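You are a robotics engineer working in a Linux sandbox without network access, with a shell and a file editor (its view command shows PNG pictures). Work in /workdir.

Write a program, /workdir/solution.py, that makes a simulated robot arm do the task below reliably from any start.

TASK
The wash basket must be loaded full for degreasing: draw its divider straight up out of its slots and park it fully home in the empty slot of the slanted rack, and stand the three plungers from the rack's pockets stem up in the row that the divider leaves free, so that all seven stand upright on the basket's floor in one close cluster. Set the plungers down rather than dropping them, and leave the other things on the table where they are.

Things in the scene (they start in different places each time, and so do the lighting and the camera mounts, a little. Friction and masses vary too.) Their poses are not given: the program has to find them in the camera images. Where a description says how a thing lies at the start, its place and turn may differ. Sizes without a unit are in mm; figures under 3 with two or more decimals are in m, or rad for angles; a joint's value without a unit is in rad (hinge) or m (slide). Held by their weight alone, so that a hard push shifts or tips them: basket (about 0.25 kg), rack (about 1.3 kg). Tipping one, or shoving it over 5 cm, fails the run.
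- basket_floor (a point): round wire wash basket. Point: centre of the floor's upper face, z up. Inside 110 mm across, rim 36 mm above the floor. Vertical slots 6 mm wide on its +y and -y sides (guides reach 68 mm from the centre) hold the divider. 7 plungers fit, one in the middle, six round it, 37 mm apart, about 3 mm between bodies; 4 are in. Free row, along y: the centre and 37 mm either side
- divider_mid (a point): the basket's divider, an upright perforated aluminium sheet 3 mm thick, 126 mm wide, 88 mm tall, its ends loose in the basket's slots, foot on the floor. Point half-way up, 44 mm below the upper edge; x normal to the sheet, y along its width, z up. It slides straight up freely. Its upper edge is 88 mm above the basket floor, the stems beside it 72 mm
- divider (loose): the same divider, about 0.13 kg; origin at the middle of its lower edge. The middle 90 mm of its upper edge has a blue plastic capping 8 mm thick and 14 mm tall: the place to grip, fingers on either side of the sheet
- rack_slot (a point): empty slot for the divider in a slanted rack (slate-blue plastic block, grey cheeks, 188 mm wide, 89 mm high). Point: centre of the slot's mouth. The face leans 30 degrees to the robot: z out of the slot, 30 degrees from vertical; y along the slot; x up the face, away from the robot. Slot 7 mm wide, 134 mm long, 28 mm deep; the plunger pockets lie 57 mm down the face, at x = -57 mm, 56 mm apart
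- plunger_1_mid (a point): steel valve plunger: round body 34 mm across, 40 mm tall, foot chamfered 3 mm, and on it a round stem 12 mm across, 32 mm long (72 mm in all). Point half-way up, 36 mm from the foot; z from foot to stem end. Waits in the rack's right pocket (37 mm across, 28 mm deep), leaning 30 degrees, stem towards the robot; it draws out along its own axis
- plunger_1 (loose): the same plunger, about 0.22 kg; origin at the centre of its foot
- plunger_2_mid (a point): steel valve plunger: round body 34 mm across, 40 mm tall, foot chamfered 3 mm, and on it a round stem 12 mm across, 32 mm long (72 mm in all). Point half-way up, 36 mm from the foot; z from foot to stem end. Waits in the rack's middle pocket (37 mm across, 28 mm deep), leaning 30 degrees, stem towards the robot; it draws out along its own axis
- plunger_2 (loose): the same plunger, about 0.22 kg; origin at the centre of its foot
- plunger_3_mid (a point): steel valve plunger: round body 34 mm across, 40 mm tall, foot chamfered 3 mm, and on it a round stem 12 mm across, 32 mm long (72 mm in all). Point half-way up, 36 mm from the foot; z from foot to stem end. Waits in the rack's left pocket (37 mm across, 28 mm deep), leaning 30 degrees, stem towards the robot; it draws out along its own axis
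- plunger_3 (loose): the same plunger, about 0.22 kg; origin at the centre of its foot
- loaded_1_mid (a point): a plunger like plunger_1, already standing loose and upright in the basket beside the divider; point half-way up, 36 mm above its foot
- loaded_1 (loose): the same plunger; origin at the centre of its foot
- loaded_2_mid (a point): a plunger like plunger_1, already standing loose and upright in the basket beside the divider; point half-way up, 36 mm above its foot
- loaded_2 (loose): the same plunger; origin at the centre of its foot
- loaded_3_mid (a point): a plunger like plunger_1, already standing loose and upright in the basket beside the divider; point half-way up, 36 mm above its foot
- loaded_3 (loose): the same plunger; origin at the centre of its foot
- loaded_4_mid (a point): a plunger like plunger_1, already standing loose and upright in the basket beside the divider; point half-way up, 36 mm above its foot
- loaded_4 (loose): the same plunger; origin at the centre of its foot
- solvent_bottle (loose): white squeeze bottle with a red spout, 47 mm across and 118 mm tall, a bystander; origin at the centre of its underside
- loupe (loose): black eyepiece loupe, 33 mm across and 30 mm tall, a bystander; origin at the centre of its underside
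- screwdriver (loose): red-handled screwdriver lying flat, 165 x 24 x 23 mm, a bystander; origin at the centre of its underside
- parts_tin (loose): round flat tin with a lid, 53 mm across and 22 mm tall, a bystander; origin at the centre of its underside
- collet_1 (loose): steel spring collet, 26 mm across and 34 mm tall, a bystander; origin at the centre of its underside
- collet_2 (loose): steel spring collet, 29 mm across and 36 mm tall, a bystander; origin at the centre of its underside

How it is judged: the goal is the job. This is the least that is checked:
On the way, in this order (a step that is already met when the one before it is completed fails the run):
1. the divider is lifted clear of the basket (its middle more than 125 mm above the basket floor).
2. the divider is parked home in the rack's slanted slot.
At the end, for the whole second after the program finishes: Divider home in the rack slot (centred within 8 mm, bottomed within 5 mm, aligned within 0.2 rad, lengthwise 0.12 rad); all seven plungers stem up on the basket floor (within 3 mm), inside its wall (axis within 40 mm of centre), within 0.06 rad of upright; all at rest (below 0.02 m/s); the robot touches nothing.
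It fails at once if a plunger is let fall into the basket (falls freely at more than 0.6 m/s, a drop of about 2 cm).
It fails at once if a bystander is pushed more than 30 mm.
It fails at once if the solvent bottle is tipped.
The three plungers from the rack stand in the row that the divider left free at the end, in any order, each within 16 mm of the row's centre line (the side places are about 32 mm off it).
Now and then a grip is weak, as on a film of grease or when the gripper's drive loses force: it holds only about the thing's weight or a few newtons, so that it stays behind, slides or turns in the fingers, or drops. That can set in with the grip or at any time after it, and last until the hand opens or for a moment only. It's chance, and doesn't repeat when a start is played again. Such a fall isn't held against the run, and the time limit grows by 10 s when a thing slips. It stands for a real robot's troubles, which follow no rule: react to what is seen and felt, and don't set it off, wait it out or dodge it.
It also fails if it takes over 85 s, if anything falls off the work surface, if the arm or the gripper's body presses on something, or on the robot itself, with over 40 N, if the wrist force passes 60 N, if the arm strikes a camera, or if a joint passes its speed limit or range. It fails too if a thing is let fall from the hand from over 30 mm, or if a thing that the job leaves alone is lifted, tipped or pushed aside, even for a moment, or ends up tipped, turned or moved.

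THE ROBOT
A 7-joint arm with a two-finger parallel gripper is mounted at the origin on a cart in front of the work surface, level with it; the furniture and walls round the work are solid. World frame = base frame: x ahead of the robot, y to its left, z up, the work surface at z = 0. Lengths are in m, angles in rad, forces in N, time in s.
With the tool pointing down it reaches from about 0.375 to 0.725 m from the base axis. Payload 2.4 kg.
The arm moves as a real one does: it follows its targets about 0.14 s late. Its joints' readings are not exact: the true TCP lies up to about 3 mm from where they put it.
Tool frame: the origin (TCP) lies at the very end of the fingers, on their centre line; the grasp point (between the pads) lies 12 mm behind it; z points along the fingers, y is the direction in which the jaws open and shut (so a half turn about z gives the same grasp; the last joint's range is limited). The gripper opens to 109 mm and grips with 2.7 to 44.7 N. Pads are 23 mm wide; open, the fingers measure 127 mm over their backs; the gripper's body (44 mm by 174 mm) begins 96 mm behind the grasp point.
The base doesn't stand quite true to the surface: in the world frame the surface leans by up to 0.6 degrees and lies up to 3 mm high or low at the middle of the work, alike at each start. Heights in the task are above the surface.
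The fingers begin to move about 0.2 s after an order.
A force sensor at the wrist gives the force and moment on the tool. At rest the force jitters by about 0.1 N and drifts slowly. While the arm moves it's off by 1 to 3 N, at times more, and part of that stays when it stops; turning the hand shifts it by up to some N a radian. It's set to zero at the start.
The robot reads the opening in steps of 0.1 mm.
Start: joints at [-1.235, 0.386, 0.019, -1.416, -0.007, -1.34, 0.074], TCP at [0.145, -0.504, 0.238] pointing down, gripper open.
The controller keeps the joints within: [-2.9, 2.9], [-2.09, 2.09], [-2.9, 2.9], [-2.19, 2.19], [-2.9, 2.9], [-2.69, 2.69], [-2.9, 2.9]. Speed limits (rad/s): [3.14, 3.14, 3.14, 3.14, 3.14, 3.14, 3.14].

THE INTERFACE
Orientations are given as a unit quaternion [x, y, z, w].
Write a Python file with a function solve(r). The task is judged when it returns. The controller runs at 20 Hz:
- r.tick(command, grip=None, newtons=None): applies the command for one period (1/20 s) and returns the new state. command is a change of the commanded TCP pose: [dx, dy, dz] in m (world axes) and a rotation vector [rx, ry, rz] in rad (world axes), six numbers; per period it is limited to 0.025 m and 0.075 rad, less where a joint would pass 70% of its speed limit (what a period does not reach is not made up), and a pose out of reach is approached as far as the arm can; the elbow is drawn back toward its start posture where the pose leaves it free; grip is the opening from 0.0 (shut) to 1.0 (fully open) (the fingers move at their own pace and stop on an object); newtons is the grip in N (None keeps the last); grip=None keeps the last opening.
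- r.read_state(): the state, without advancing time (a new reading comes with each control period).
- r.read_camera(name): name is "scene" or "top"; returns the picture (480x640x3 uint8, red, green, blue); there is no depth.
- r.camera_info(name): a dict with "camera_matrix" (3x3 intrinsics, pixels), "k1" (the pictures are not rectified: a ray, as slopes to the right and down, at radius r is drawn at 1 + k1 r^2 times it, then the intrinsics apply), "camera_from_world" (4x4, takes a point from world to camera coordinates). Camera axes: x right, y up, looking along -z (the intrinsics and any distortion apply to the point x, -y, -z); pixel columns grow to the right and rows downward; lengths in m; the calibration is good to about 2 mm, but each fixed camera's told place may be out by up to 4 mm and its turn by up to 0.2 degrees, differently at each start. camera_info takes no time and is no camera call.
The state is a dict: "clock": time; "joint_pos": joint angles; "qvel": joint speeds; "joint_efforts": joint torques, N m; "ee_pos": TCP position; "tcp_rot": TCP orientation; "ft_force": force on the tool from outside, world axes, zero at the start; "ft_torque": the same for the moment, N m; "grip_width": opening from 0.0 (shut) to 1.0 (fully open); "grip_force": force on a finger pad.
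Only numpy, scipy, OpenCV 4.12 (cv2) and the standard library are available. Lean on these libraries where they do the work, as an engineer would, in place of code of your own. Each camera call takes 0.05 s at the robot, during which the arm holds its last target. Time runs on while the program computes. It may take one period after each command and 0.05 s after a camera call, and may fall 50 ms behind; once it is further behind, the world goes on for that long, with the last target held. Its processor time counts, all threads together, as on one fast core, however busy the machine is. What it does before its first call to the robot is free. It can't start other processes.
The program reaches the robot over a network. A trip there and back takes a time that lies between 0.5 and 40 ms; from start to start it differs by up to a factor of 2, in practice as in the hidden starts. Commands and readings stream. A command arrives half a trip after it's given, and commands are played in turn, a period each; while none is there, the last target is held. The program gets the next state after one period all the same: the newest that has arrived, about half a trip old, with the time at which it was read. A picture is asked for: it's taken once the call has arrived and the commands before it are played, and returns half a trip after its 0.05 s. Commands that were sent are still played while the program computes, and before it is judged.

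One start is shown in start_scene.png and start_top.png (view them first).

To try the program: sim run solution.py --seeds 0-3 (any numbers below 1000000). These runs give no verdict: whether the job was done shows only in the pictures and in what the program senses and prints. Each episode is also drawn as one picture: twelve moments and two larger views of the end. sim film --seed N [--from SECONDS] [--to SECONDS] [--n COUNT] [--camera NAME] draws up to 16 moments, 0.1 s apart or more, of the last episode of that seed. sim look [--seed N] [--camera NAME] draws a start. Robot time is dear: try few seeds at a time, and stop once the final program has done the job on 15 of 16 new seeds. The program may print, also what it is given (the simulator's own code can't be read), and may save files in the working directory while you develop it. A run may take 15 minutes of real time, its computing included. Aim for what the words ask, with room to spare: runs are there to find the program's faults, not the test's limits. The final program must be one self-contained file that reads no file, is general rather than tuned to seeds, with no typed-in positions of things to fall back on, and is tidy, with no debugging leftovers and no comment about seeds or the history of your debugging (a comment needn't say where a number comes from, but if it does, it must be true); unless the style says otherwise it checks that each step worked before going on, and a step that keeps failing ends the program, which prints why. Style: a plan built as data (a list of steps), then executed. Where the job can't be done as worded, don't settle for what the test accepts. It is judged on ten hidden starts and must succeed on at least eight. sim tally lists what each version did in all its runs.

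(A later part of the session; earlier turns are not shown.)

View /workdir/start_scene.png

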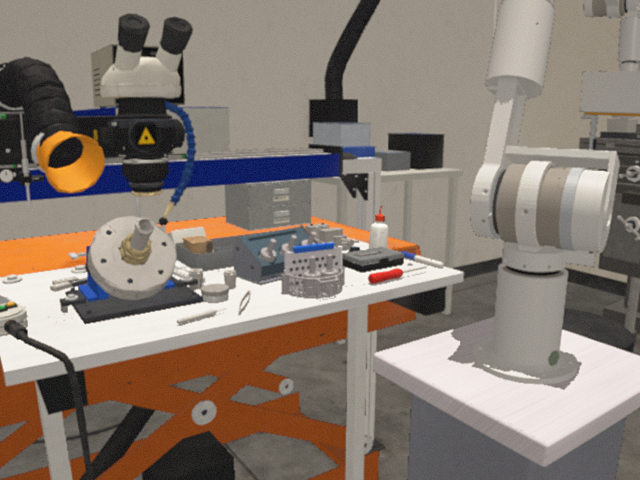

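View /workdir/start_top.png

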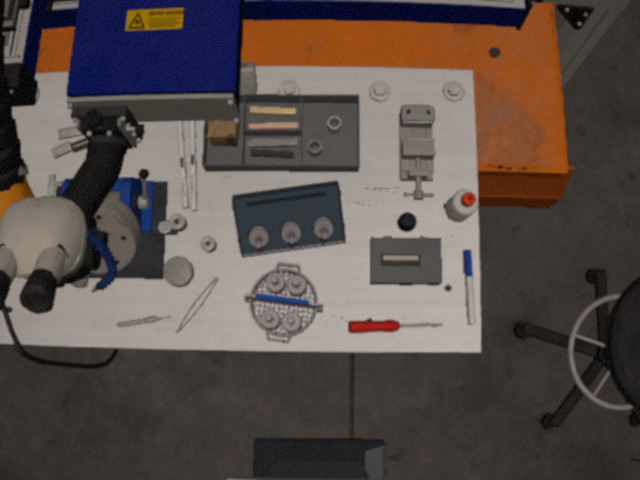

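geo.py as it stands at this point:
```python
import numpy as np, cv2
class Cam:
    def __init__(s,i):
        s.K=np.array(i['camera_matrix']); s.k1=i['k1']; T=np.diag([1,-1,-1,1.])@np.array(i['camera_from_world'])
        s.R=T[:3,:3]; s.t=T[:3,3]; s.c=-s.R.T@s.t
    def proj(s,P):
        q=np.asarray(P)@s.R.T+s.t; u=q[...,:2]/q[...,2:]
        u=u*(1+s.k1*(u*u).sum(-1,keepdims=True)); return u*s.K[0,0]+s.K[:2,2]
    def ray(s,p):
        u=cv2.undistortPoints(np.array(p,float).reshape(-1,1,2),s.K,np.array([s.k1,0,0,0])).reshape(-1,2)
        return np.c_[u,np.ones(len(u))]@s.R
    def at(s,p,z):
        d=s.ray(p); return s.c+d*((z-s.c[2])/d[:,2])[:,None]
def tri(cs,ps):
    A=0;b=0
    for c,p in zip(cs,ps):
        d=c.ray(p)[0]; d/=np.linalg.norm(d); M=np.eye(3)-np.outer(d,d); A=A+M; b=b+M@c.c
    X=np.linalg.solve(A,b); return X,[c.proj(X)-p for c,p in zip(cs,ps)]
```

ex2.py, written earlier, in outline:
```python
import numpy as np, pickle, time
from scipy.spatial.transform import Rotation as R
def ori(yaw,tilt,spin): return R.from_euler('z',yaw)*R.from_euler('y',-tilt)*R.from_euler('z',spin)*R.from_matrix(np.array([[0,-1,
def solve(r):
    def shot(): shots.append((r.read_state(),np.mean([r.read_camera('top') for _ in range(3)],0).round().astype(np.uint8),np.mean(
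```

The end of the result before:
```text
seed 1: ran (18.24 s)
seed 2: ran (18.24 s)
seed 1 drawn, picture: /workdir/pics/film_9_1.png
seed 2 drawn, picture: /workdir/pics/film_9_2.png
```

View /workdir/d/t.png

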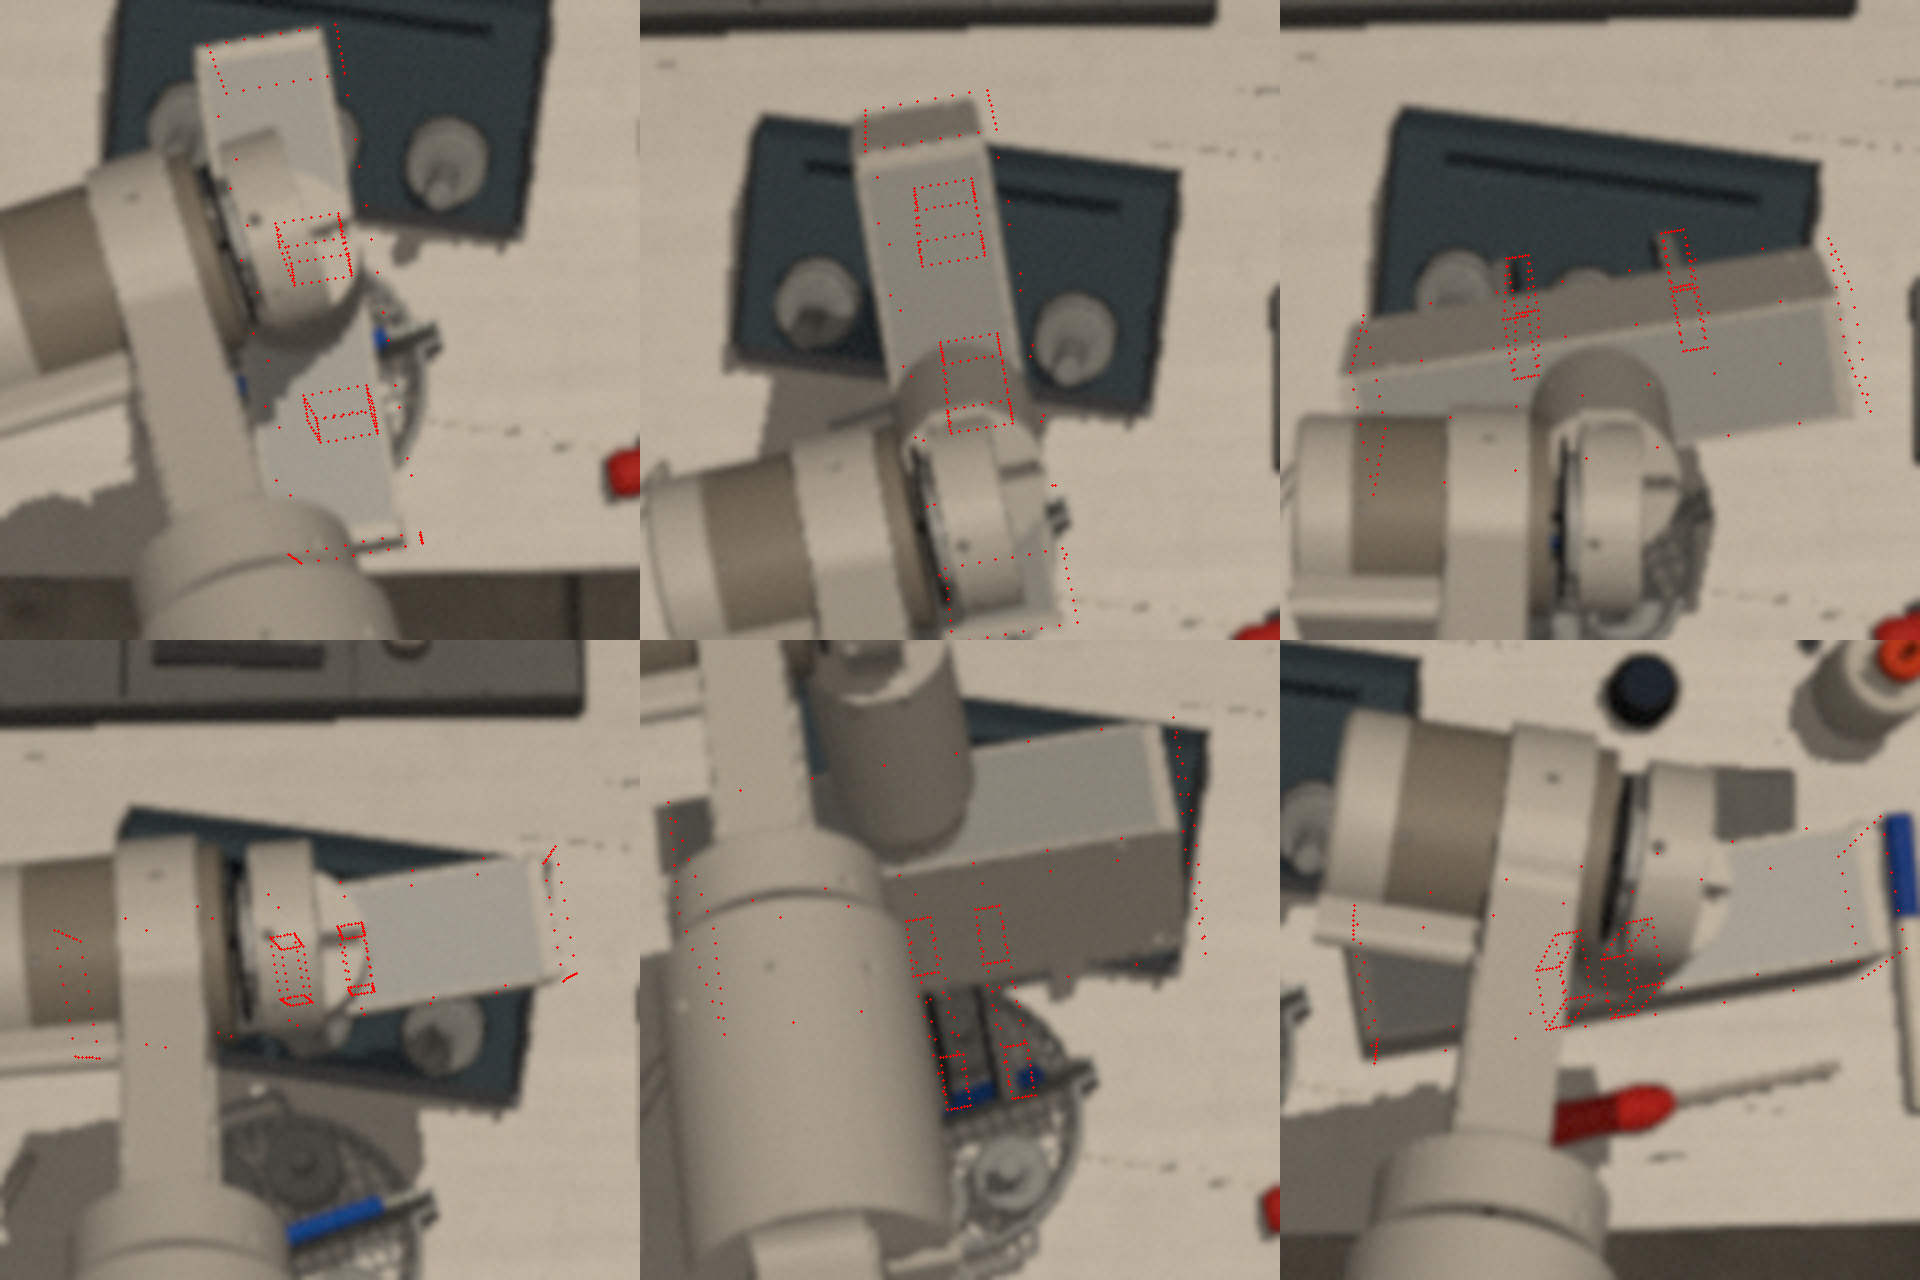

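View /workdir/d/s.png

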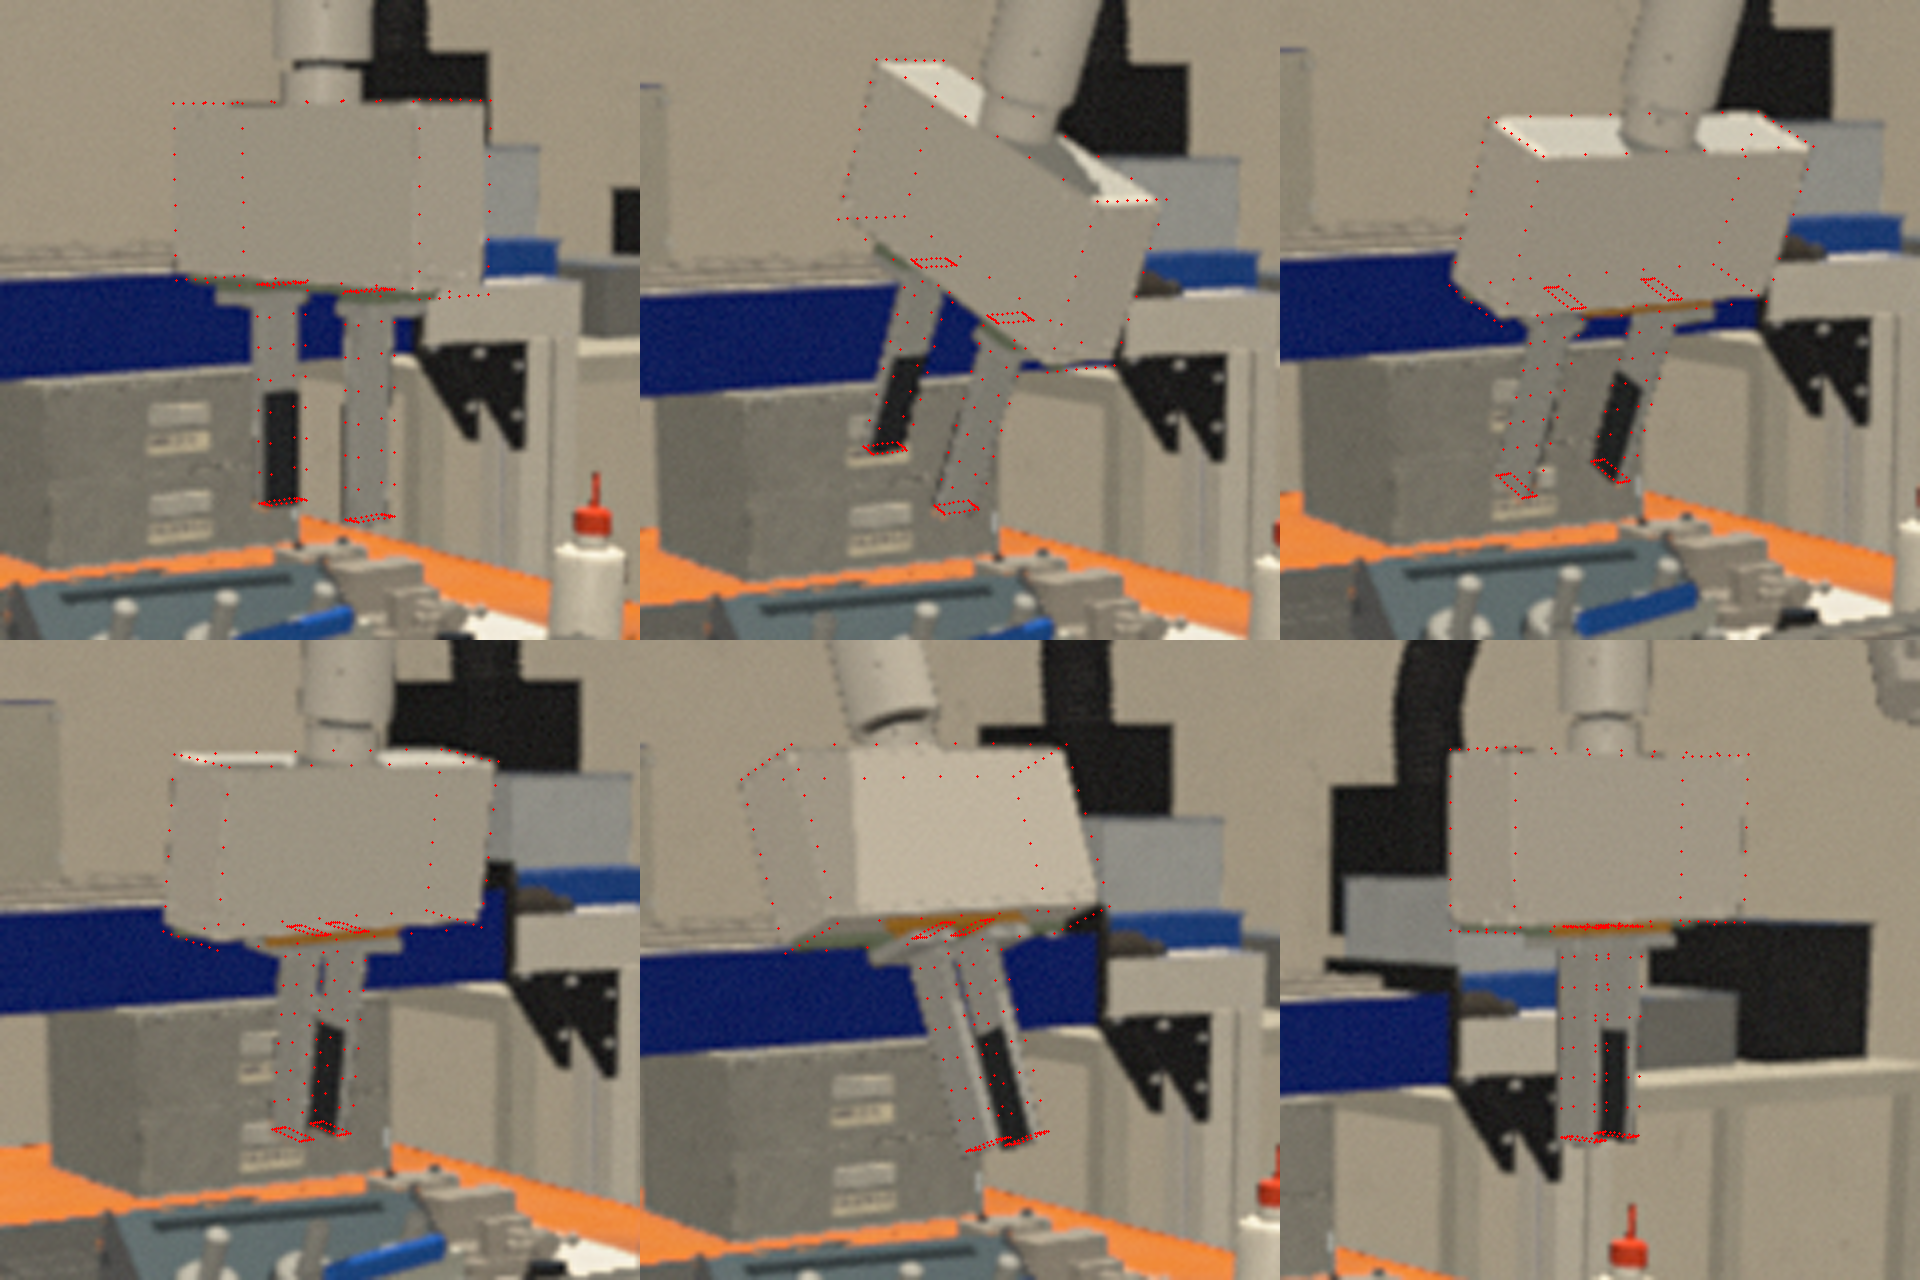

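```bash
cd /workdir; cat > edge.py <<'E'
import itertools, numpy as np, cv2
from scipy.ndimage import map_coordinates, gaussian_filter
from scipy.optimize import minimize
def seg(a,b,step=.002):
    a,b=np.array(a,float),np.array(b,float); L=np.linalg.norm(b-a); n=max(2,int(L/step))
    P=a+np.outer((np.arange(n)+.5)/n,b-a); return np.stack([P,P+(b-a)/L*1e-4],1)
def grad(im):
    g=cv2.GaussianBlur(im.astype(np.float32),(0,0),.5)
    return np.dstack([cv2.Sobel(g,-1,1,0,scale=1/8),cv2.Sobel(g,-1,0,1,scale=1/8)])
def resp(G,px,sh=(0,0)):
    p=px[:,0]+sh; t=px[:,1]-px[:,0]; t/=np.linalg.norm(t,axis=1)[:,None]
    g=np.stack([map_coordinates(G[...,k],p[:,::-1].T,order=1) for k in range(6)],1)
    return np.linalg.norm(g[:,:3]*t[:,1:]-g[:,3:]*t[:,:1],axis=1)/1.73
def shift(G,px,rng=6):
    f=lambda s:-np.log1p(resp(G,px,s)/5).mean()
    s=min(itertools.product(np.arange(-rng,rng+.1),repeat=2),key=f)
    o=minimize(f,s,method='Nelder-Mead',options=dict(initial_simplex=np.array(s)+[[0,0],[.5,0],[0,.5]],xatol=.01)); return o.x,-o.fun
E
cat > c.py <<'E'
import pickle,glob
from geo import *
from edge import *
from scipy.spatial.transform import Rotation as R
np.set_printoptions(precision=2,suppress=True,linewidth=150)
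def boxv(lo,hi,eye):
    c=list(itertools.product(*zip(lo,hi)));E=[]
    for a,b in itertools.combinations(c,2):
        d=[x!=y for x,y in zip(a,b)]
        if sum(d)==1 and any((eye[k]>a[k] if a[k]==hi[k] else eye[k]<a[k]) for k in range(3) if not d[k]): E.append(seg(a,b))
    return np.concatenate(E)
def pad(w,L,hw=.0115): 
    c=[(-hw,w,0),(hw,w,0),(hw,w,-L),(-hw,w,-L)]; return np.concatenate([seg(c[i],c[i-1],.001) for i in range(4)])
for f in sorted(glob.glob('d/ex2_*')):
  sh,log,ti,si=pickle.load(open(f,'rb'))
  for i,s in enumerate(sh[1:]):
    st=s[0];Q=R.from_quat(st['tcp_rot']);w=st['grip_width']*.109/2
    W=lambda M:M@Q.as_matrix().T+st['ee_pos']
    out=[]
    for k,cam in((1,Cam(ti)),(2,Cam(si))):
        eye=Q.inv().apply(cam.c-st['ee_pos']);G=grad(s[k])
        sft,sc=shift(G,cam.proj(W(boxv((-.022,-.087,-.194),(.022,.087,-.108),eye))));out+=[sft,round(sc,2)]
        if i in(0,1,2):
          o=minimize(lambda x:-np.log1p(resp(G,cam.proj(W(boxv((-.022-x[2]/1e3,-.087-x[3]/1e3,-.194-x[4]/1e3),(.022+x[2]/1e3,.087+x[3]/1e3,-.108),eye))),x[:2])/5).mean(),np.r_[sft,0,0,0],method='Nelder-Mead',options=dict(initial_simplex=np.r_[sft,0,0,0]+np.vstack([np.zeros(5),np.eye(5)*.5])));out+=[o.x]
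    if i<3:
      best=max(((shift(G,cam.proj(W(pad(-w*np.sign(eye[1]),L))),3),L) for L in np.arange(.05,.058,.001)),key=lambda b:b[0][1]);out+=[best]
    print(i,*out)
E
python3 c.py
```

```text
0 [-3.53  0.62] 1.27 [-3.46  0.68 -0.19  0.21  0.08] [-1.26 -1.34] 0.96 [-1.01 -1.8  -1.95  0.   -2.56] ((array([-1.97,  0.52]), np.float64(2.007975501626509)), np.float64(0.05600000000000001))
1 [-3.35  1.75] 1.38 [-3.29  3.16  0.6   1.   -9.07] [ 0.75 -0.02] 1.05 [ 0.89 -0.41 -1.    0.   -2.1 ] ((array([-1.12,  0.06]), np.float64(1.9265316195743396)), np.float64(0.05700000000000001))
2 [-3.37  1.44] 1.11 [-3.33  1.32 -0.23 -0.28  0.  ] [0.22 0.01] 1.2 [ 0.31 -1.85  0.26 -0.14 -4.01] ((array([-0.24,  0.33]), np.float64(1.849065495297285)), np.float64(0.05700000000000001))
3 [-4.07  1.15] 0.97 [-0.66 -1.7 ] 1.27
4 [-3.82  0.29] 0.98 [-1.87 -0.32] 1.23
5 [-3.66  0.59] 1.18 [-0.18 -1.27] 0.96
0 [-1.34 -3.64] 1.34 [-0.97 -3.72 -0.59 -0.15  0.  ] [-1.09 -0.43] 1.55 [-1.05 -1.1  -0.   -0.23 -3.63] ((array([-2.37,  1.43]), np.float64(1.9336919491337567)), np.float64(0.05700000000000001))
1 [-0.94 -2.78] 1.42 [-1.01 -3.12  0.29  0.56  2.  ] [-0.05 -0.29] 1.34 [-0.38 -0.47 -1.46  0.47 -0.7 ] ((array([-1.51,  0.55]), np.float64(2.001244157732764)), np.float64(0.05700000000000001))
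2 [-1.03 -2.49] 1.07 [-0.98 -1.87  0.29  0.13 -4.  ] [-0.54  0.46] 1.44 [-0.24 -1.1  -0.13  0.13 -3.43] ((array([-0.59,  0.8 ]), np.float64(1.6624394052048213)), np.float64(0.05600000000000001))
3 [ 6.47 -5.24] 0.92 [-0.63 -0.83] 1.47
4 [-2.09 -4.34] 0.85 [-1.55  0.19] 1.39
5 [-0.81 -3.5 ] 1.19 [-0.31 -0.74] 1.22
```

```bash
cd /workdir; cat > rect.py <<'E'
import pickle,glob
from geo import *
A=[]
for f in sorted(glob.glob('d/g_*.pkl')):
    D=pickle.load(open(f,'rb')); t=Cam(D['top_info']); im=np.mean(D['top'],0).astype(np.float32)
    b=im[...,2]-im[...,0]; m=(b>40); m[:260]=0; m[:,:200]=0; m[:,420:]=0
    P=t.at(np.argwhere(m)[:,::-1],.088)[:,:2]; c=P.mean(0); v=np.linalg.svd(P-c)[2][0]; v*=np.sign(v[1]); u=np.array([v[1],-v[0]])
    print(c,np.arctan2(u[1],u[0]))
    g=(400-np.arange(800))*.0002
    X=c+g[:,None,None]*u+g[None,:,None]*v
    px=t.proj(np.dstack([X,np.full((800,800),.044)])).astype(np.float32)
    o=cv2.remap(im,px,None,cv2.INTER_CUBIC); o=((o-50)*1.6).clip(0,255).astype(np.uint8)
    for (x,y,r) in [(0,0,55)]+[(a*32,b*18.5,17) for a in(-1,1) for b in(-1,1)]:
        for a in np.arange(0,6.28,.2): cv2.circle(o,(int(400-5*(y+r*np.sin(a))),int(400-5*(x+r*np.cos(a)))),1,(255,0,0),-1)
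    A.append(o)
cv2.imwrite('d/t.png',np.vstack([np.hstack(A[:2]),np.hstack(A[2:])])[...,::-1])
E
python3 rect.py
```

View /workdir/d/t.png

```text
[0.46058109 0.08342911] -0.3251077765504227
[0.45387421 0.06983508] 0.3143376432183481
[0.47262485 0.03602751] -0.39010224778520913
[0.45391603 0.04738746] 0.06944076103608511
```

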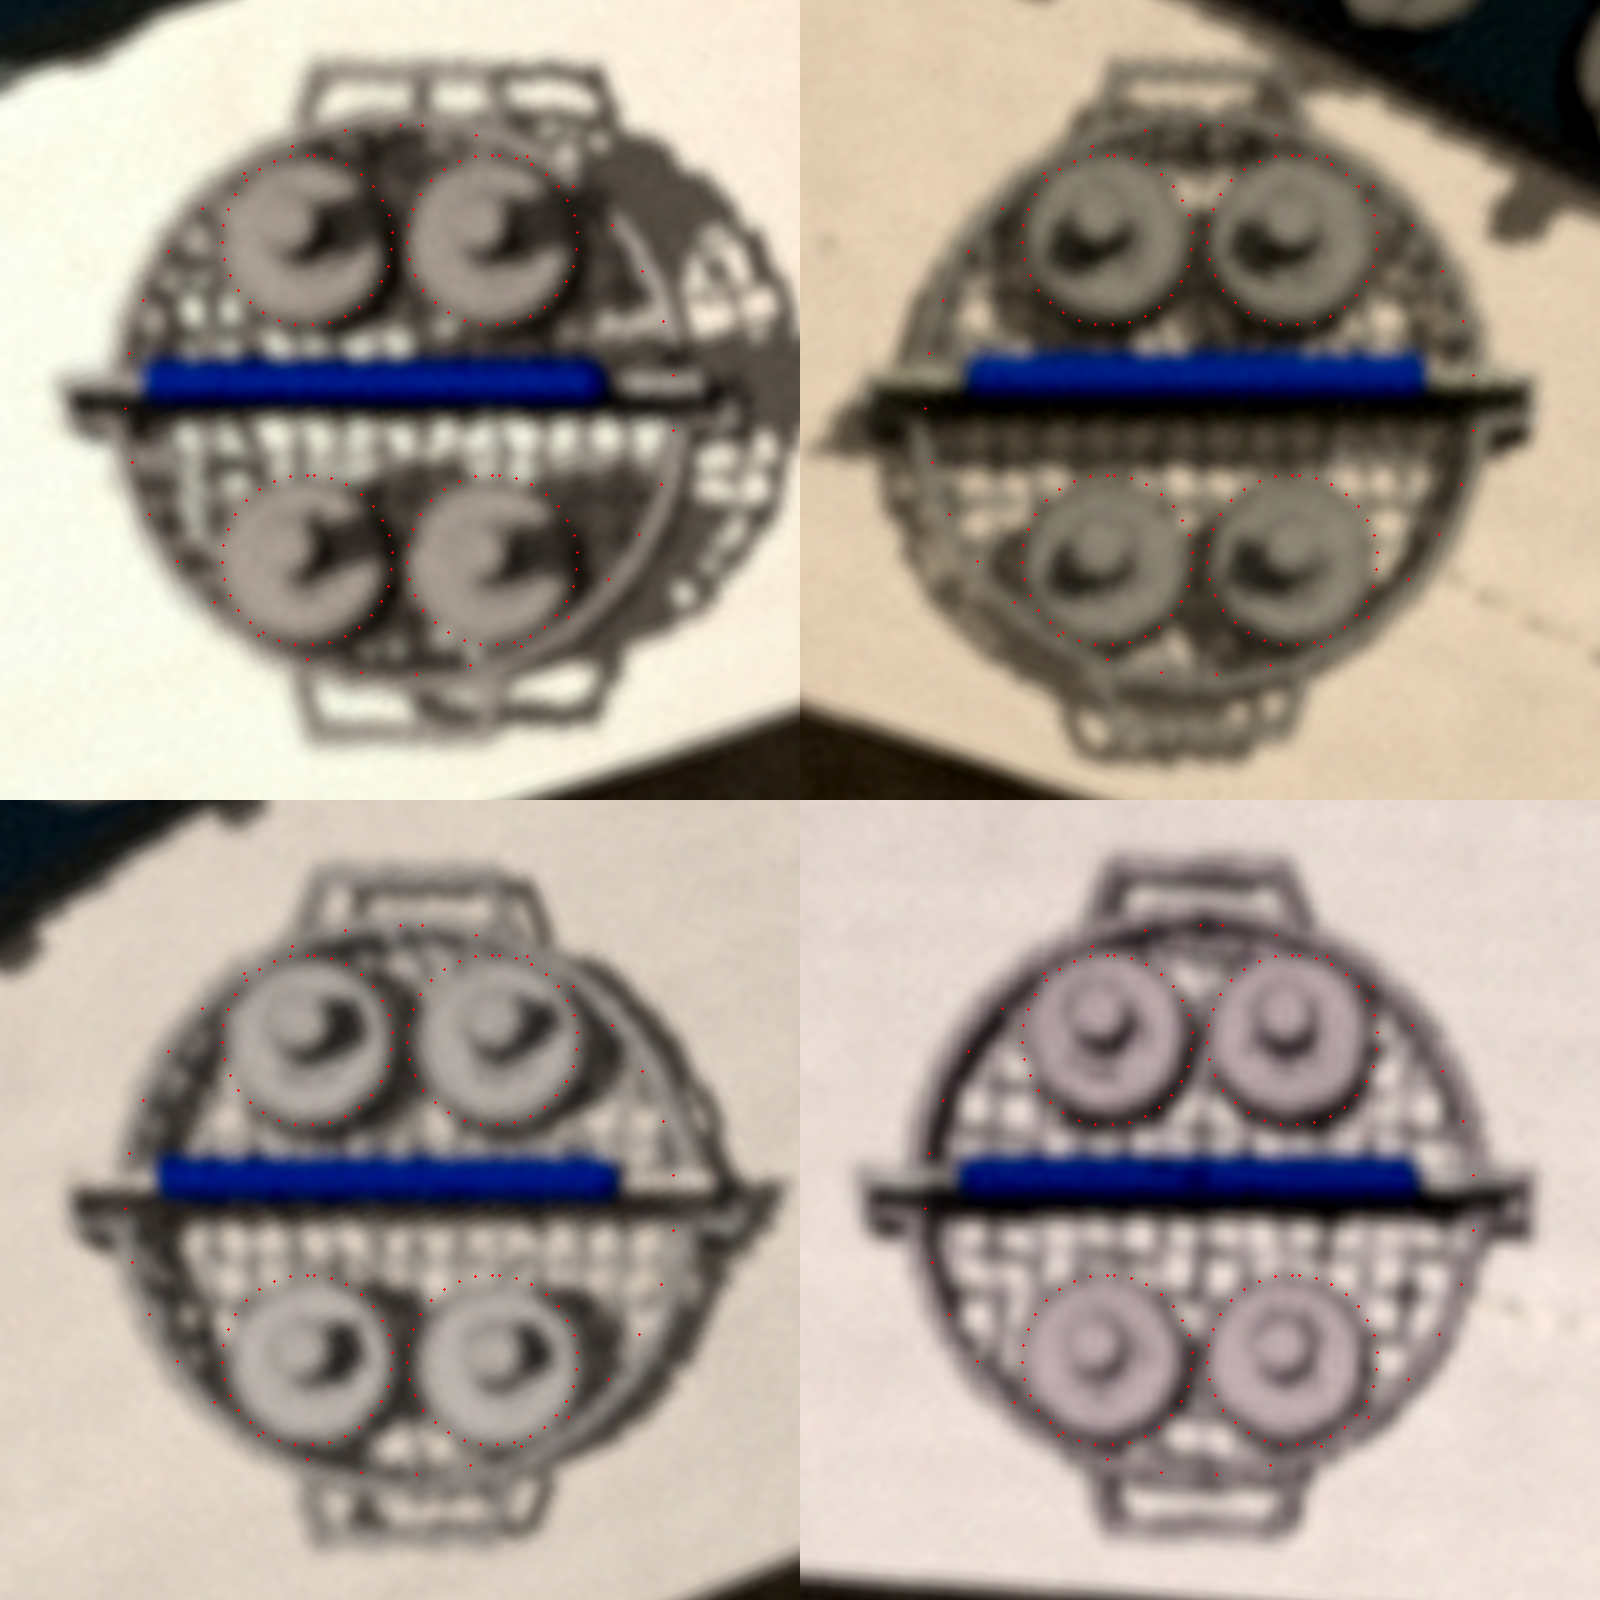

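```bash
cd /workdir; cat > solution.py <<'E'
"""Load the wash basket: park its divider in the rack, then stand three plungers in the free row.

The cameras are first aligned with the arm by looking at the hand. Things are then located by
fitting their outlines to the pictures, and every insertion is guarded by the wrist force.
Poses are 4x4 matrices in the world frame; lengths are in m.
"""
import itertools
from collections import namedtuple

import cv2
import numpy as np
from scipy.ndimage import map_coordinates
from scipy.optimize import minimize
from scipy.spatial.transform import Rotation

cv2.setNumThreads(1)

MM = 0.001
PERIOD = 0.05

# Basket and divider
FLOOR_HEIGHT = 4 * MM
PITCH = 37 * MM
LOADED = [(x * 32 * MM, y * PITCH / 2) for x in (-1, 1) for y in (-1, 1)]
DIVIDER_HEIGHT = 88 * MM
# Rack
SLANT = np.radians(30)
SLOT_HEIGHT = 77 * MM
DEPTH = 28 * MM
POCKETS = [(-58 * MM, y * 56 * MM) for y in (-1, 0, 1)]
# Plunger
BODY_RADIUS, BODY_HEIGHT = 17 * MM, 40 * MM
STEM_RADIUS, PLUNGER_HEIGHT = 6 * MM, 72 * MM
# Hand
STROKE = 109 * MM
GRIP_FORCE = 40.0
STEM_GRIP_HEIGHT = 59 * MM
PICK_LEAN = np.radians(10)
PLACE_HEADING = np.radians(80)


class StepFailed(Exception):
    """A step's check showed that it did not work."""


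# ---------------------------------------------------------------- geometry

def shift(x=0.0, y=0.0, z=0.0):
    pose = np.eye(4)
    pose[:3, 3] = x, y, z
    return pose


def turn(axis, angle):
    pose = np.eye(4)
    pose[:3, :3] = Rotation.from_euler(axis, angle).as_matrix()
    return pose


def apply(pose, points):
    return np.asarray(points) @ pose[:3, :3].T + pose[:3, 3]


def heading(pose):
    return np.arctan2(-pose[0, 1], pose[1, 1])


def rotation_between(start, end):
    return Rotation.from_matrix(end[:3, :3] @ start[:3, :3].T).as_rotvec()


def box(x, y, z):
    """Corners of a box, from its ranges in mm."""
    return np.array(list(itertools.product(x, y, z))) * MM


def cylinder(radius, *heights):
    angles = np.linspace(0, 2 * np.pi, 24, endpoint=False)
    return np.array([(radius * np.cos(a), radius * np.sin(a), z) for z in heights for a in angles])


inv = np.linalg.inv
JAWS_ALONG_Y = turn('y', np.pi)
JAWS_ALONG_X = turn('z', -np.pi / 2) @ JAWS_ALONG_Y
DIVIDER_GRIP = shift(z=DIVIDER_HEIGHT - 25 * MM) @ JAWS_ALONG_X
PLUNGER_GRIP = (shift(z=STEM_GRIP_HEIGHT) @ turn('y', SLANT - PICK_LEAN)
                @ shift(z=-12 * MM) @ JAWS_ALONG_Y @ turn('z', np.pi))

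CAPPING = box((-4, 4), (-45, 45), (74, 88))
SLOT_MOUTH = box((-3.5, 3.5), (-67, 67), (0,))
STEM = cylinder(STEM_RADIUS, BODY_HEIGHT, PLUNGER_HEIGHT)
BODY = cylinder(BODY_RADIUS, 2 * MM, BODY_HEIGHT)
BODY_ABOVE_POCKET = cylinder(BODY_RADIUS, DEPTH, BODY_HEIGHT)
HAND_BODY = box((-22, 22), (-87, 87), (-194, -108))


def fingers(opening):
    half = opening / MM / 2
    return [box((-11.5, 11.5), (s * half, s * (half + 9)), (-108, 0)) for s in (-1, 1)]


# ---------------------------------------------------------------- vision

class Camera:
    def __init__(self, robot, name):
        self.robot, self.name = robot, name
        info = robot.camera_info(name)
        self.matrix = np.array(info['camera_matrix'], float)
        self.k1 = info['k1']
        self.from_world = np.diag([1.0, -1, -1, 1]) @ np.array(info['camera_from_world'])
        self.position = inv(self.from_world)[:3, 3]

    def picture(self, frames=2):
        return np.mean([self.robot.read_camera(self.name) for _ in range(frames)], 0, dtype=np.float32)

    def project(self, points):
        local = apply(self.from_world, points)
        slope = local[..., :2] / local[..., 2:]
        slope = slope * (1 + self.k1 * (slope ** 2).sum(-1, keepdims=True))
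        return slope * np.diag(self.matrix)[:2] + self.matrix[:2, 2]

    def on_plane(self, pixels, height):
        slopes = cv2.undistortPoints(np.asarray(pixels, float).reshape(-1, 1, 2), self.matrix,
                                     np.array([self.k1, 0, 0, 0])).reshape(-1, 2)
        rays = np.c_[slopes, np.ones(len(slopes))] @ self.from_world[:3, :3]
        return self.position + rays * ((height - self.position[2]) / rays[:, 2:])


def brightness(picture):
    return picture.mean(2)


def blueness(picture):
    return np.maximum(picture[..., 2] - picture[..., 0] - 10, 0)


class Outline:
    """The outline of convex parts in one picture, and how well it follows the picture's edges.

    `image` is higher inside the parts than around them, unless `signed` is off.
    `hidden_by` are convex bodies in front, in world coordinates.
    """

    def __init__(self, camera, image, pose, parts, hidden_by=(), keep=None, signed=True):
        self.camera, self.signed = camera, signed
        self.gradient = [cv2.Sobel(image, -1, *order, scale=1 / 8) for order in ((1, 0), (0, 1))]
        shapes = [camera.project(p).astype(np.float32)
                  for p in [apply(pose, part) for part in parts] + list(hidden_by)]
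        hulls = [cv2.convexHull(shape) for shape in shapes]
        samples = []
        for i, part in enumerate(parts):
            corners = part[cv2.convexHull(shapes[i], returnPoints=False).ravel()]
            for a, b in zip(corners, np.roll(corners, -1, 0)):
                length = np.linalg.norm(np.subtract(*camera.project(apply(pose, [a, b]))))
                count = int(length / 1.2 + 0.7)
                points = a + np.outer((np.arange(count) + 0.5) / max(count, 1), b - a)
                for point, pixel in zip(points, camera.project(apply(pose, points))):
                    covered = any(cv2.pointPolygonTest(hull, tuple(pixel), True) > -0.5
                                  for j, hull in enumerate(hulls) if j != i)
                    if not covered and (keep is None or keep(point)):
                        samples.append((point, point + 0.01 * (b - a)))
        self.samples = np.reshape(samples, (-1, 2, 3))

    def strength(self, pose, offset=(0, 0)):
        pixels = self.camera.project(apply(pose, self.samples))
        along = pixels[:, 1] - pixels[:, 0]
        along /= np.linalg.norm(along, axis=1, keepdims=True)
        where = (pixels[:, 0] + offset).T[::-1]
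        gx, gy = (map_coordinates(g, where, order=1) for g in self.gradient)
        inward = gy * along[:, 0] - gx * along[:, 1]
        return np.arcsinh((inward if self.signed else np.abs(inward)) / 4)


def maximise(score, steps, reach):
    """Best parameters near zero: a grid of +-`reach` `steps` on each, then a simplex search."""
    steps = np.array(steps, float)

    def cost(u):
        return -score(*(steps * u))

    start = np.array(min(itertools.product(*(range(-n, n + 1) for n in reach)), key=cost), float)
    simplex = start + np.vstack([np.zeros(len(steps)), 0.5 * np.eye(len(steps))])
    best = minimize(cost, start, method='Nelder-Mead',
                    options={'initial_simplex': simplex, 'xatol': 0.03, 'fatol': 1e-3})
    return steps * best.x, -best.fun


def fit_pose(outlines, pose_of, steps, reach):
    """The pose out of the family `pose_of` at which the outlines fit best, and their mean strength."""
    def score(*parameters):
        pose = pose_of(*parameters)
        return np.concatenate([outline.strength(pose) for outline in outlines]).mean()

    parameters, strength = maximise(score, steps, reach)
    return pose_of(*parameters), strength


def find_blob(camera, mask, height, length, width, name):
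    """Level frame, y along the long side, of the patch in `mask` that has the given size."""
    found = []
    for contour in cv2.findContours(mask.astype(np.uint8), cv2.RETR_EXTERNAL, cv2.CHAIN_APPROX_NONE)[0]:
        if len(contour) < 30:
            continue
        points = camera.on_plane(contour, height)[:, :2].astype(np.float32)
        centre, size, angle = cv2.minAreaRect(points / MM)
        misfit = np.hypot(max(size) * MM - length, min(size) * MM - width) / length
        yaw = np.radians(angle + 90 * (size[0] > size[1]))
        if 0.3 < np.hypot(*centre) * MM < 0.8:
            found.append((misfit, shift(*np.multiply(centre, MM), height)
                          @ turn('z', (yaw + np.pi / 2) % np.pi - np.pi / 2)))
    misfit, pose = min(found, key=lambda f: f[0], default=(np.inf, None))
    if misfit > 0.2:
        raise StepFailed(f'the {name} is not in the picture')
    return pose


def moved(pose, x, y, z=0.0, yaw=0.0):
    """`pose` shifted along the world's axes and turned about the vertical through its origin."""
    result = turn('z', yaw) @ pose
    result[:3, 3] = pose[:3, 3] + (x, y, z)
    return result


# ---------------------------------------------------------------- arm

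class Arm:
    def __init__(self, robot):
        self.robot = robot
        self.state = robot.read_state()
        self.target = self.pose
        self.opening = STROKE

    @property
    def pose(self):
        pose = shift(*self.state['ee_pos'])
        pose[:3, :3] = Rotation.from_quat(self.state['tcp_rot']).as_matrix()
        return pose

    @property
    def width(self):
        return self.state['grip_width'] * STROKE

    def tick(self, target=None):
        target = self.target if target is None else target
        command = np.r_[target[:3, 3] - self.target[:3, 3], rotation_between(self.target, target)]
        self.state = self.robot.tick(command, self.opening / STROKE, GRIP_FORCE)
        self.target = target

    def move(self, goal, speed=0.3, turn_rate=0.95):
        """Straight move with a smooth start and stop, at the given mean speeds."""
        start = self.target
        travel, rotation = goal[:3, 3] - start[:3, 3], rotation_between(start, goal)
        distance, angle = np.linalg.norm(travel), np.linalg.norm(rotation)
        duration = max(distance / speed, angle / turn_rate, np.sqrt(distance / 0.17), np.sqrt(angle))
        for u in np.linspace(0, 1, int(duration / PERIOD) + 2)[1:]:
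            u = u * u * (3 - 2 * u)
            pose = shift(*(start[:3, 3] + u * travel))
            pose[:3, :3] = Rotation.from_rotvec(u * rotation).as_matrix() @ start[:3, :3]
            self.tick(pose)

    def settle(self):
        """Wait until the hand stands still."""
        for count in range(16):
            before = self.pose
            self.tick()
            if count >= 3 and np.linalg.norm(self.pose[:3, 3] - before[:3, 3]) < 0.12 * MM:
                break

    def synchronise(self):
        """Take the resting hand's pose as the controller's target."""
        for _ in range(3):
            self.settle()
        self.target = self.pose

    def force(self, samples=4):
        readings = []
        for _ in range(samples):
            self.tick()
            readings.append(self.state['ft_force'])
        return np.mean(readings, 0)

    def jaws(self, opening):
        """Open or shut the jaws and wait until they have stopped."""
        self.opening = opening
        for count in range(30):
            before = self.width
            self.tick()
            if count >= 6 and abs(self.width - before) < 0.15 * MM:
                break

    def feel(self, direction, legs, free_force, limit):
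        """Advance by `legs` of (distance, speed), yielding sideways. True if resistance stopped it."""
        for distance, speed in legs:
            count = int(np.ceil(distance / (speed * PERIOD)))
            for _ in range(count):
                contact = self.state['ft_force'] - free_force
                resistance = -contact @ direction
                if resistance > limit + 25 * speed:
                    self.tick(moved(self.target, *direction * ((self.pose - self.target)[:3, 3] @ direction)))
                    return True
                sideways = contact + resistance * direction
                size = np.linalg.norm(sideways)
                give = sideways / max(size, 1e-6) * np.clip((size - 1.0) * 0.06, 0, 0.3) * MM
                self.tick(moved(self.target, *(direction * distance / count + give)))
        return False


# ---------------------------------------------------------------- job

class Job:
    def __init__(self, robot):
        self.arm = Arm(robot)
        self.top, self.side = Camera(robot, 'top'), Camera(robot, 'scene')

    def survey(self):
        self.pictures = {camera: camera.picture(3) for camera in (self.top, self.side)}
        picture = cv2.GaussianBlur(self.pictures[self.top], (0, 0), 0.7)
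        red, green, blue = np.moveaxis(picture, 2, 0)
        capping = find_blob(self.top, (blue > 2 * red) & (blue - red > 35), FLOOR_HEIGHT + DIVIDER_HEIGHT,
                            90 * MM, 8 * MM, 'divider')
        self.basket = capping @ shift(z=-DIVIDER_HEIGHT)
        slate = cv2.morphologyEx(((green + blue > 2.2 * red) & (blue < 2 * red)).astype(np.uint8),
                                 cv2.MORPH_OPEN, np.ones((3, 3)))
        rack = find_blob(self.top, slate, SLOT_HEIGHT, 180 * MM, 100 * MM, 'rack')
        self.slot = rack @ shift(x=33 * MM) @ turn('y', -SLANT)

    def align_cameras(self):
        """Show the hand to both cameras and shift each picture so that it agrees with the arm."""
        arm = self.arm
        backdrop = apply(self.slot, (-22 * MM, 0, 0))
        end = self.top.on_plane(self.top.project(backdrop), 0.13 + 194 * MM)[0]
        arm.opening = 50 * MM
        arm.move(shift(*end[:2], 0.13) @ turn('z', 0.2) @ shift(x=-87 * MM) @ JAWS_ALONG_X)
        arm.synchronise()
        hand = arm.pose
        half = arm.width / MM / 2
        far = -np.sign(apply(inv(hand), self.side.position)[1])
        pad = box((-11.5, 11.5), (far * half, far * (half + 2)), (-56, 0))
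        outlines = [Outline(self.top, brightness(self.top.picture()), hand, [HAND_BODY],
                            keep=lambda point: far * point[1] > 55 * MM),
                    Outline(self.side, -brightness(self.side.picture()), hand, [pad])]
        for outline in outlines:
            offset, strength = maximise(lambda *o: outline.strength(hand, o).mean(), (1.5, 1.5), (5, 5))
            print('align', offset, strength)
            if strength < 1.0:
                raise StepFailed(f'the {outline.camera.name} camera does not see the hand')
            outline.camera.matrix[:2, 2] += offset

    def locate(self):
        grey = {camera: brightness(picture) for camera, picture in self.pictures.items()}
        outlines = [Outline(camera, blueness(picture), self.basket, [CAPPING])
                    for camera, picture in self.pictures.items()]
        basket, slot = self.basket, self.slot
        basket, _ = fit_pose(outlines[:1], lambda x, y: moved(basket, x, y), (3 * MM, 3 * MM), (3, 3))
        self.basket, s1 = fit_pose(outlines, lambda *p: moved(basket, *p), (2 * MM, 2 * MM, 2 * MM, 0.03), (0, 0, 2, 0))
        parts = [apply(self.pocket(i, np.eye(4)), part) for i in range(3) for part in (BODY_ABOVE_POCKET, STEM)]
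        outlines = [Outline(self.top, grey[self.top], slot, parts)]
        outlines += [Outline(camera, -image, slot, [SLOT_MOUTH]) for camera, image in grey.items()]
        slot, _ = fit_pose(outlines[:2], lambda x, y, a: moved(slot, x, y, 0, a), (3 * MM, 3 * MM, 0.04), (5, 4, 1))
        self.slot, s2 = fit_pose(outlines, lambda *p: moved(slot, *p), (2 * MM, 2 * MM, 2 * MM, 0.03), (0, 0, 3, 0))
        print('locate', self.basket[:3, 3], heading(self.basket), s1, self.slot[:3, 3], heading(self.slot), s2)

    def pocket(self, index, slot):
        return slot @ shift(*POCKETS[index], -DEPTH)

    def draw_divider(self):
        arm = self.arm
        grip = self.basket @ DIVIDER_GRIP
        arm.opening = 22 * MM
        arm.move(shift(z=35 * MM) @ grip)
        arm.move(grip, speed=0.06)
        arm.settle()
        empty = arm.force()
        arm.jaws(0)
        print('grip', arm.width, arm.force() - empty, arm.state['grip_force'])
        arm.move(shift(z=0.1) @ grip, speed=0.1)

    def see_divider(self):
        hand = self.arm.pose
        expected = hand @ inv(DIVIDER_GRIP)
        blocks = [apply(hand, part) for part in fingers(self.arm.width)]
        outlines = [Outline(self.side, blueness(self.side.picture()), expected, [CAPPING], blocks)]
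        outlines += [Outline(self.top, blueness(self.top.picture()), expected, [CAPPING], [apply(hand, HAND_BODY)])]
        pivot = shift(z=81 * MM)
        pose, s = fit_pose(outlines, lambda x, y, z, a: expected @ pivot @ shift(x, y, z) @ turn('x', a) @ inv(pivot),
                           (2 * MM, 2 * MM, 3 * MM, 0.08), (0, 1, 3, 2))
        d = inv(expected) @ pose
        print('divider', apply(d, (0, 0, .081)) - (0, 0, .081), rotation_between(np.eye(4), d), s, len(outlines[1].samples))
        return pose

    def park_divider(self):
        arm = self.arm
        arm.move(self.slot @ shift(z=33 * MM) @ DIVIDER_GRIP, speed=0.15)
        arm.move(self.slot @ shift(z=10 * MM) @ DIVIDER_GRIP)
        arm.settle()
        grip = inv(self.see_divider()) @ arm.pose
        arm.move(self.slot @ shift(z=4 * MM) @ grip)
        arm.settle()
        hit = arm.feel(-self.slot[:3, 2], [(9 * MM, 0.012), (19 * MM, 0.03), (10 * MM, 0.01)], arm.force(), 3.0)
        arm.settle()
        print('park', hit, (inv(self.slot) @ arm.pose @ inv(grip))[:3, 3])
        arm.jaws(24 * MM)
        arm.move(arm.target @ shift(z=-40 * MM))

    def pick_plunger(self, index):
        arm = self.arm
        grip = self.pocket(index, self.slot) @ PLUNGER_GRIP
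        arm.opening = 28 * MM
        arm.move(shift(z=75 * MM) @ grip)
        arm.move(grip, speed=0.1)
        arm.settle()
        empty = arm.force()
        arm.jaws(0)
        print('grip', arm.width, arm.force() - empty, arm.state['grip_force'])
        arm.move(moved(grip, *self.slot[:3, 2] * 36 * MM), speed=0.06)
        arm.move(shift(z=32 * MM) @ arm.target)

    def see_plunger(self):
        hand = self.arm.pose
        expected = hand @ inv(PLUNGER_GRIP)
        blocks = [apply(hand, part) for part in fingers(self.arm.width)]
        outlines = [Outline(self.side, brightness(self.side.picture()), expected, [BODY, STEM], blocks, signed=False)]
        pivot = shift(z=STEM_GRIP_HEIGHT)
        pose, s = fit_pose(outlines, lambda x, z, a: expected @ pivot @ shift(x, 0, z) @ turn('y', a) @ inv(pivot),
                           (2 * MM, 3 * MM, 0.06), (1, 2, 3))
        d = inv(expected) @ pose
        print('plunger', d[:3, 3], rotation_between(np.eye(4), d), s)
        return pose

    def place_plunger(self, place):
        arm = self.arm
        spot = shift(*apply(self.basket, (0, place * 35.8 * MM, 0))) @ turn('z', -PLACE_HEADING)
        arm.move(shift(z=85 * MM) @ spot @ PLUNGER_GRIP)
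        arm.settle()
        self.see_plunger()
        arm.move(shift(z=45 * MM) @ spot @ PLUNGER_GRIP)
        arm.settle()
        hit = arm.feel(np.array([0, 0, -1.0]), [(15 * MM, 0.015), (26 * MM, 0.035), (10 * MM, 0.01)], arm.force(), 2.0)
        arm.settle()
        print('place', hit, (arm.pose @ inv(PLUNGER_GRIP) - spot)[:3, 3])
        arm.jaws(20 * MM)
        arm.move(shift(z=45 * MM) @ arm.target)

    def inspect(self):
        arm = self.arm
        arm.move(shift(self.basket[0, 3] + 0.03, self.basket[1, 3] - 0.2, 0.17) @ turn('z', -0.8) @ turn('z', np.pi) @ JAWS_ALONG_Y)
        arm.settle()
        self.top.picture()
        self.side.picture()


Step = namedtuple('Step', 'name action arguments', defaults=[()])


def build_plan():
    plan = [Step('survey', Job.survey), Step('align cameras', Job.align_cameras), Step('locate', Job.locate),
            Step('draw divider', Job.draw_divider), Step('park divider', Job.park_divider)]
    for pocket, place in ((2, 1), (0, -1), (1, 0)):
        plan += [Step('pick', Job.pick_plunger, (pocket,)), Step('place', Job.place_plunger, (place,)),
                 Step('inspect', Job.inspect)]
    return plan


def solve(r):
    job = Job(r)
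    for step in build_plan():
        print(f"{job.arm.state['clock']:5.1f} s  {step.name}")
        step.action(job, *step.arguments)
E
python3 - <<'E'
import solution as S, numpy as np, pickle, glob
np.set_printoptions(precision=4,suppress=True)
from ex2 import ori
print(S.JAWS_ALONG_X[:3,:3].round(2), ori(0,0,np.pi).as_matrix().round(2), (S.JAWS_ALONG_Y@S.turn('z',np.pi))[:3,:3].round(2), ori(0,0,np.pi/2).as_matrix().round(2),sep='\n')
class Fake:
    def __init__(s,D): s.D=D; s.i=0
    def read_state(s): return s.D['s']
    def camera_info(s,n): return s.D[n+'_info']
    def read_camera(s,n): s.i+=1; return s.D[n][s.i%4]
import time
for f in sorted(glob.glob('d/g_*')):
    j=S.Job(Fake(pickle.load(open(f,'rb')))); t=time.time(); j.survey(); print(j.basket[:3,3],j.slot[:3,3],S.heading(j.slot),time.time()-t); j.locate(); print(time.time()-t)
E
```

```text
[[-0.  1.  0.]
 [ 1.  0. -0.]
 [-0.  0. -1.]]
[[ 0.  1.  0.]
 [ 1.  0.  0.]
 [ 0.  0. -1.]]
[[ 1.  0.  0.]
 [ 0. -1.  0.]
 [ 0.  0. -1.]]
[[ 1. -0.  0.]
 [-0. -1. -0.]
 [ 0.  0. -1.]]
[0.46   0.0834 0.004 ] [0.6363 0.0615 0.077 ] 0.07668176213671017 0.011045455932617188
locate [ 0.4614  0.0838 -0.0014] -0.3251289150312568 2.5345926228114077 [0.6362 0.0623 0.0727] 0.07511319299020072 2.0228028873481203
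0.12971782684326172
[0.4533 0.0695 0.004 ] [0.6098 0.048  0.077 ] -0.1602131080180769 0.03244280815124512
locate [0.4544 0.0699 0.0017] 0.319923143890739 2.3297943333265123 [0.6077 0.0482 0.0763] -0.1613571733212178 1.9600437579097598
0.16730499267578125
[0.4717 0.036  0.004 ] [0.6404 0.0679 0.077 ] 0.18836927877439866 0.007785320281982422
locate [0.473  0.0354 0.0002] -0.393499229118045 2.2154390556600077 [0.6402 0.0679 0.0735] 0.18581437195081113 1.8793776508207733
0.12339353561401367
[0.453  0.0483 0.004 ] [0.6413 0.0523 0.077 ] 0.11064359910226962 0.005991935729980469
locate [0.4539 0.0487 0.0062] 0.06479769223493585 2.1932595370601904 [0.6394 0.0524 0.0808] 0.11198070711800961 1.9353064778348201
0.11736702919006348
```

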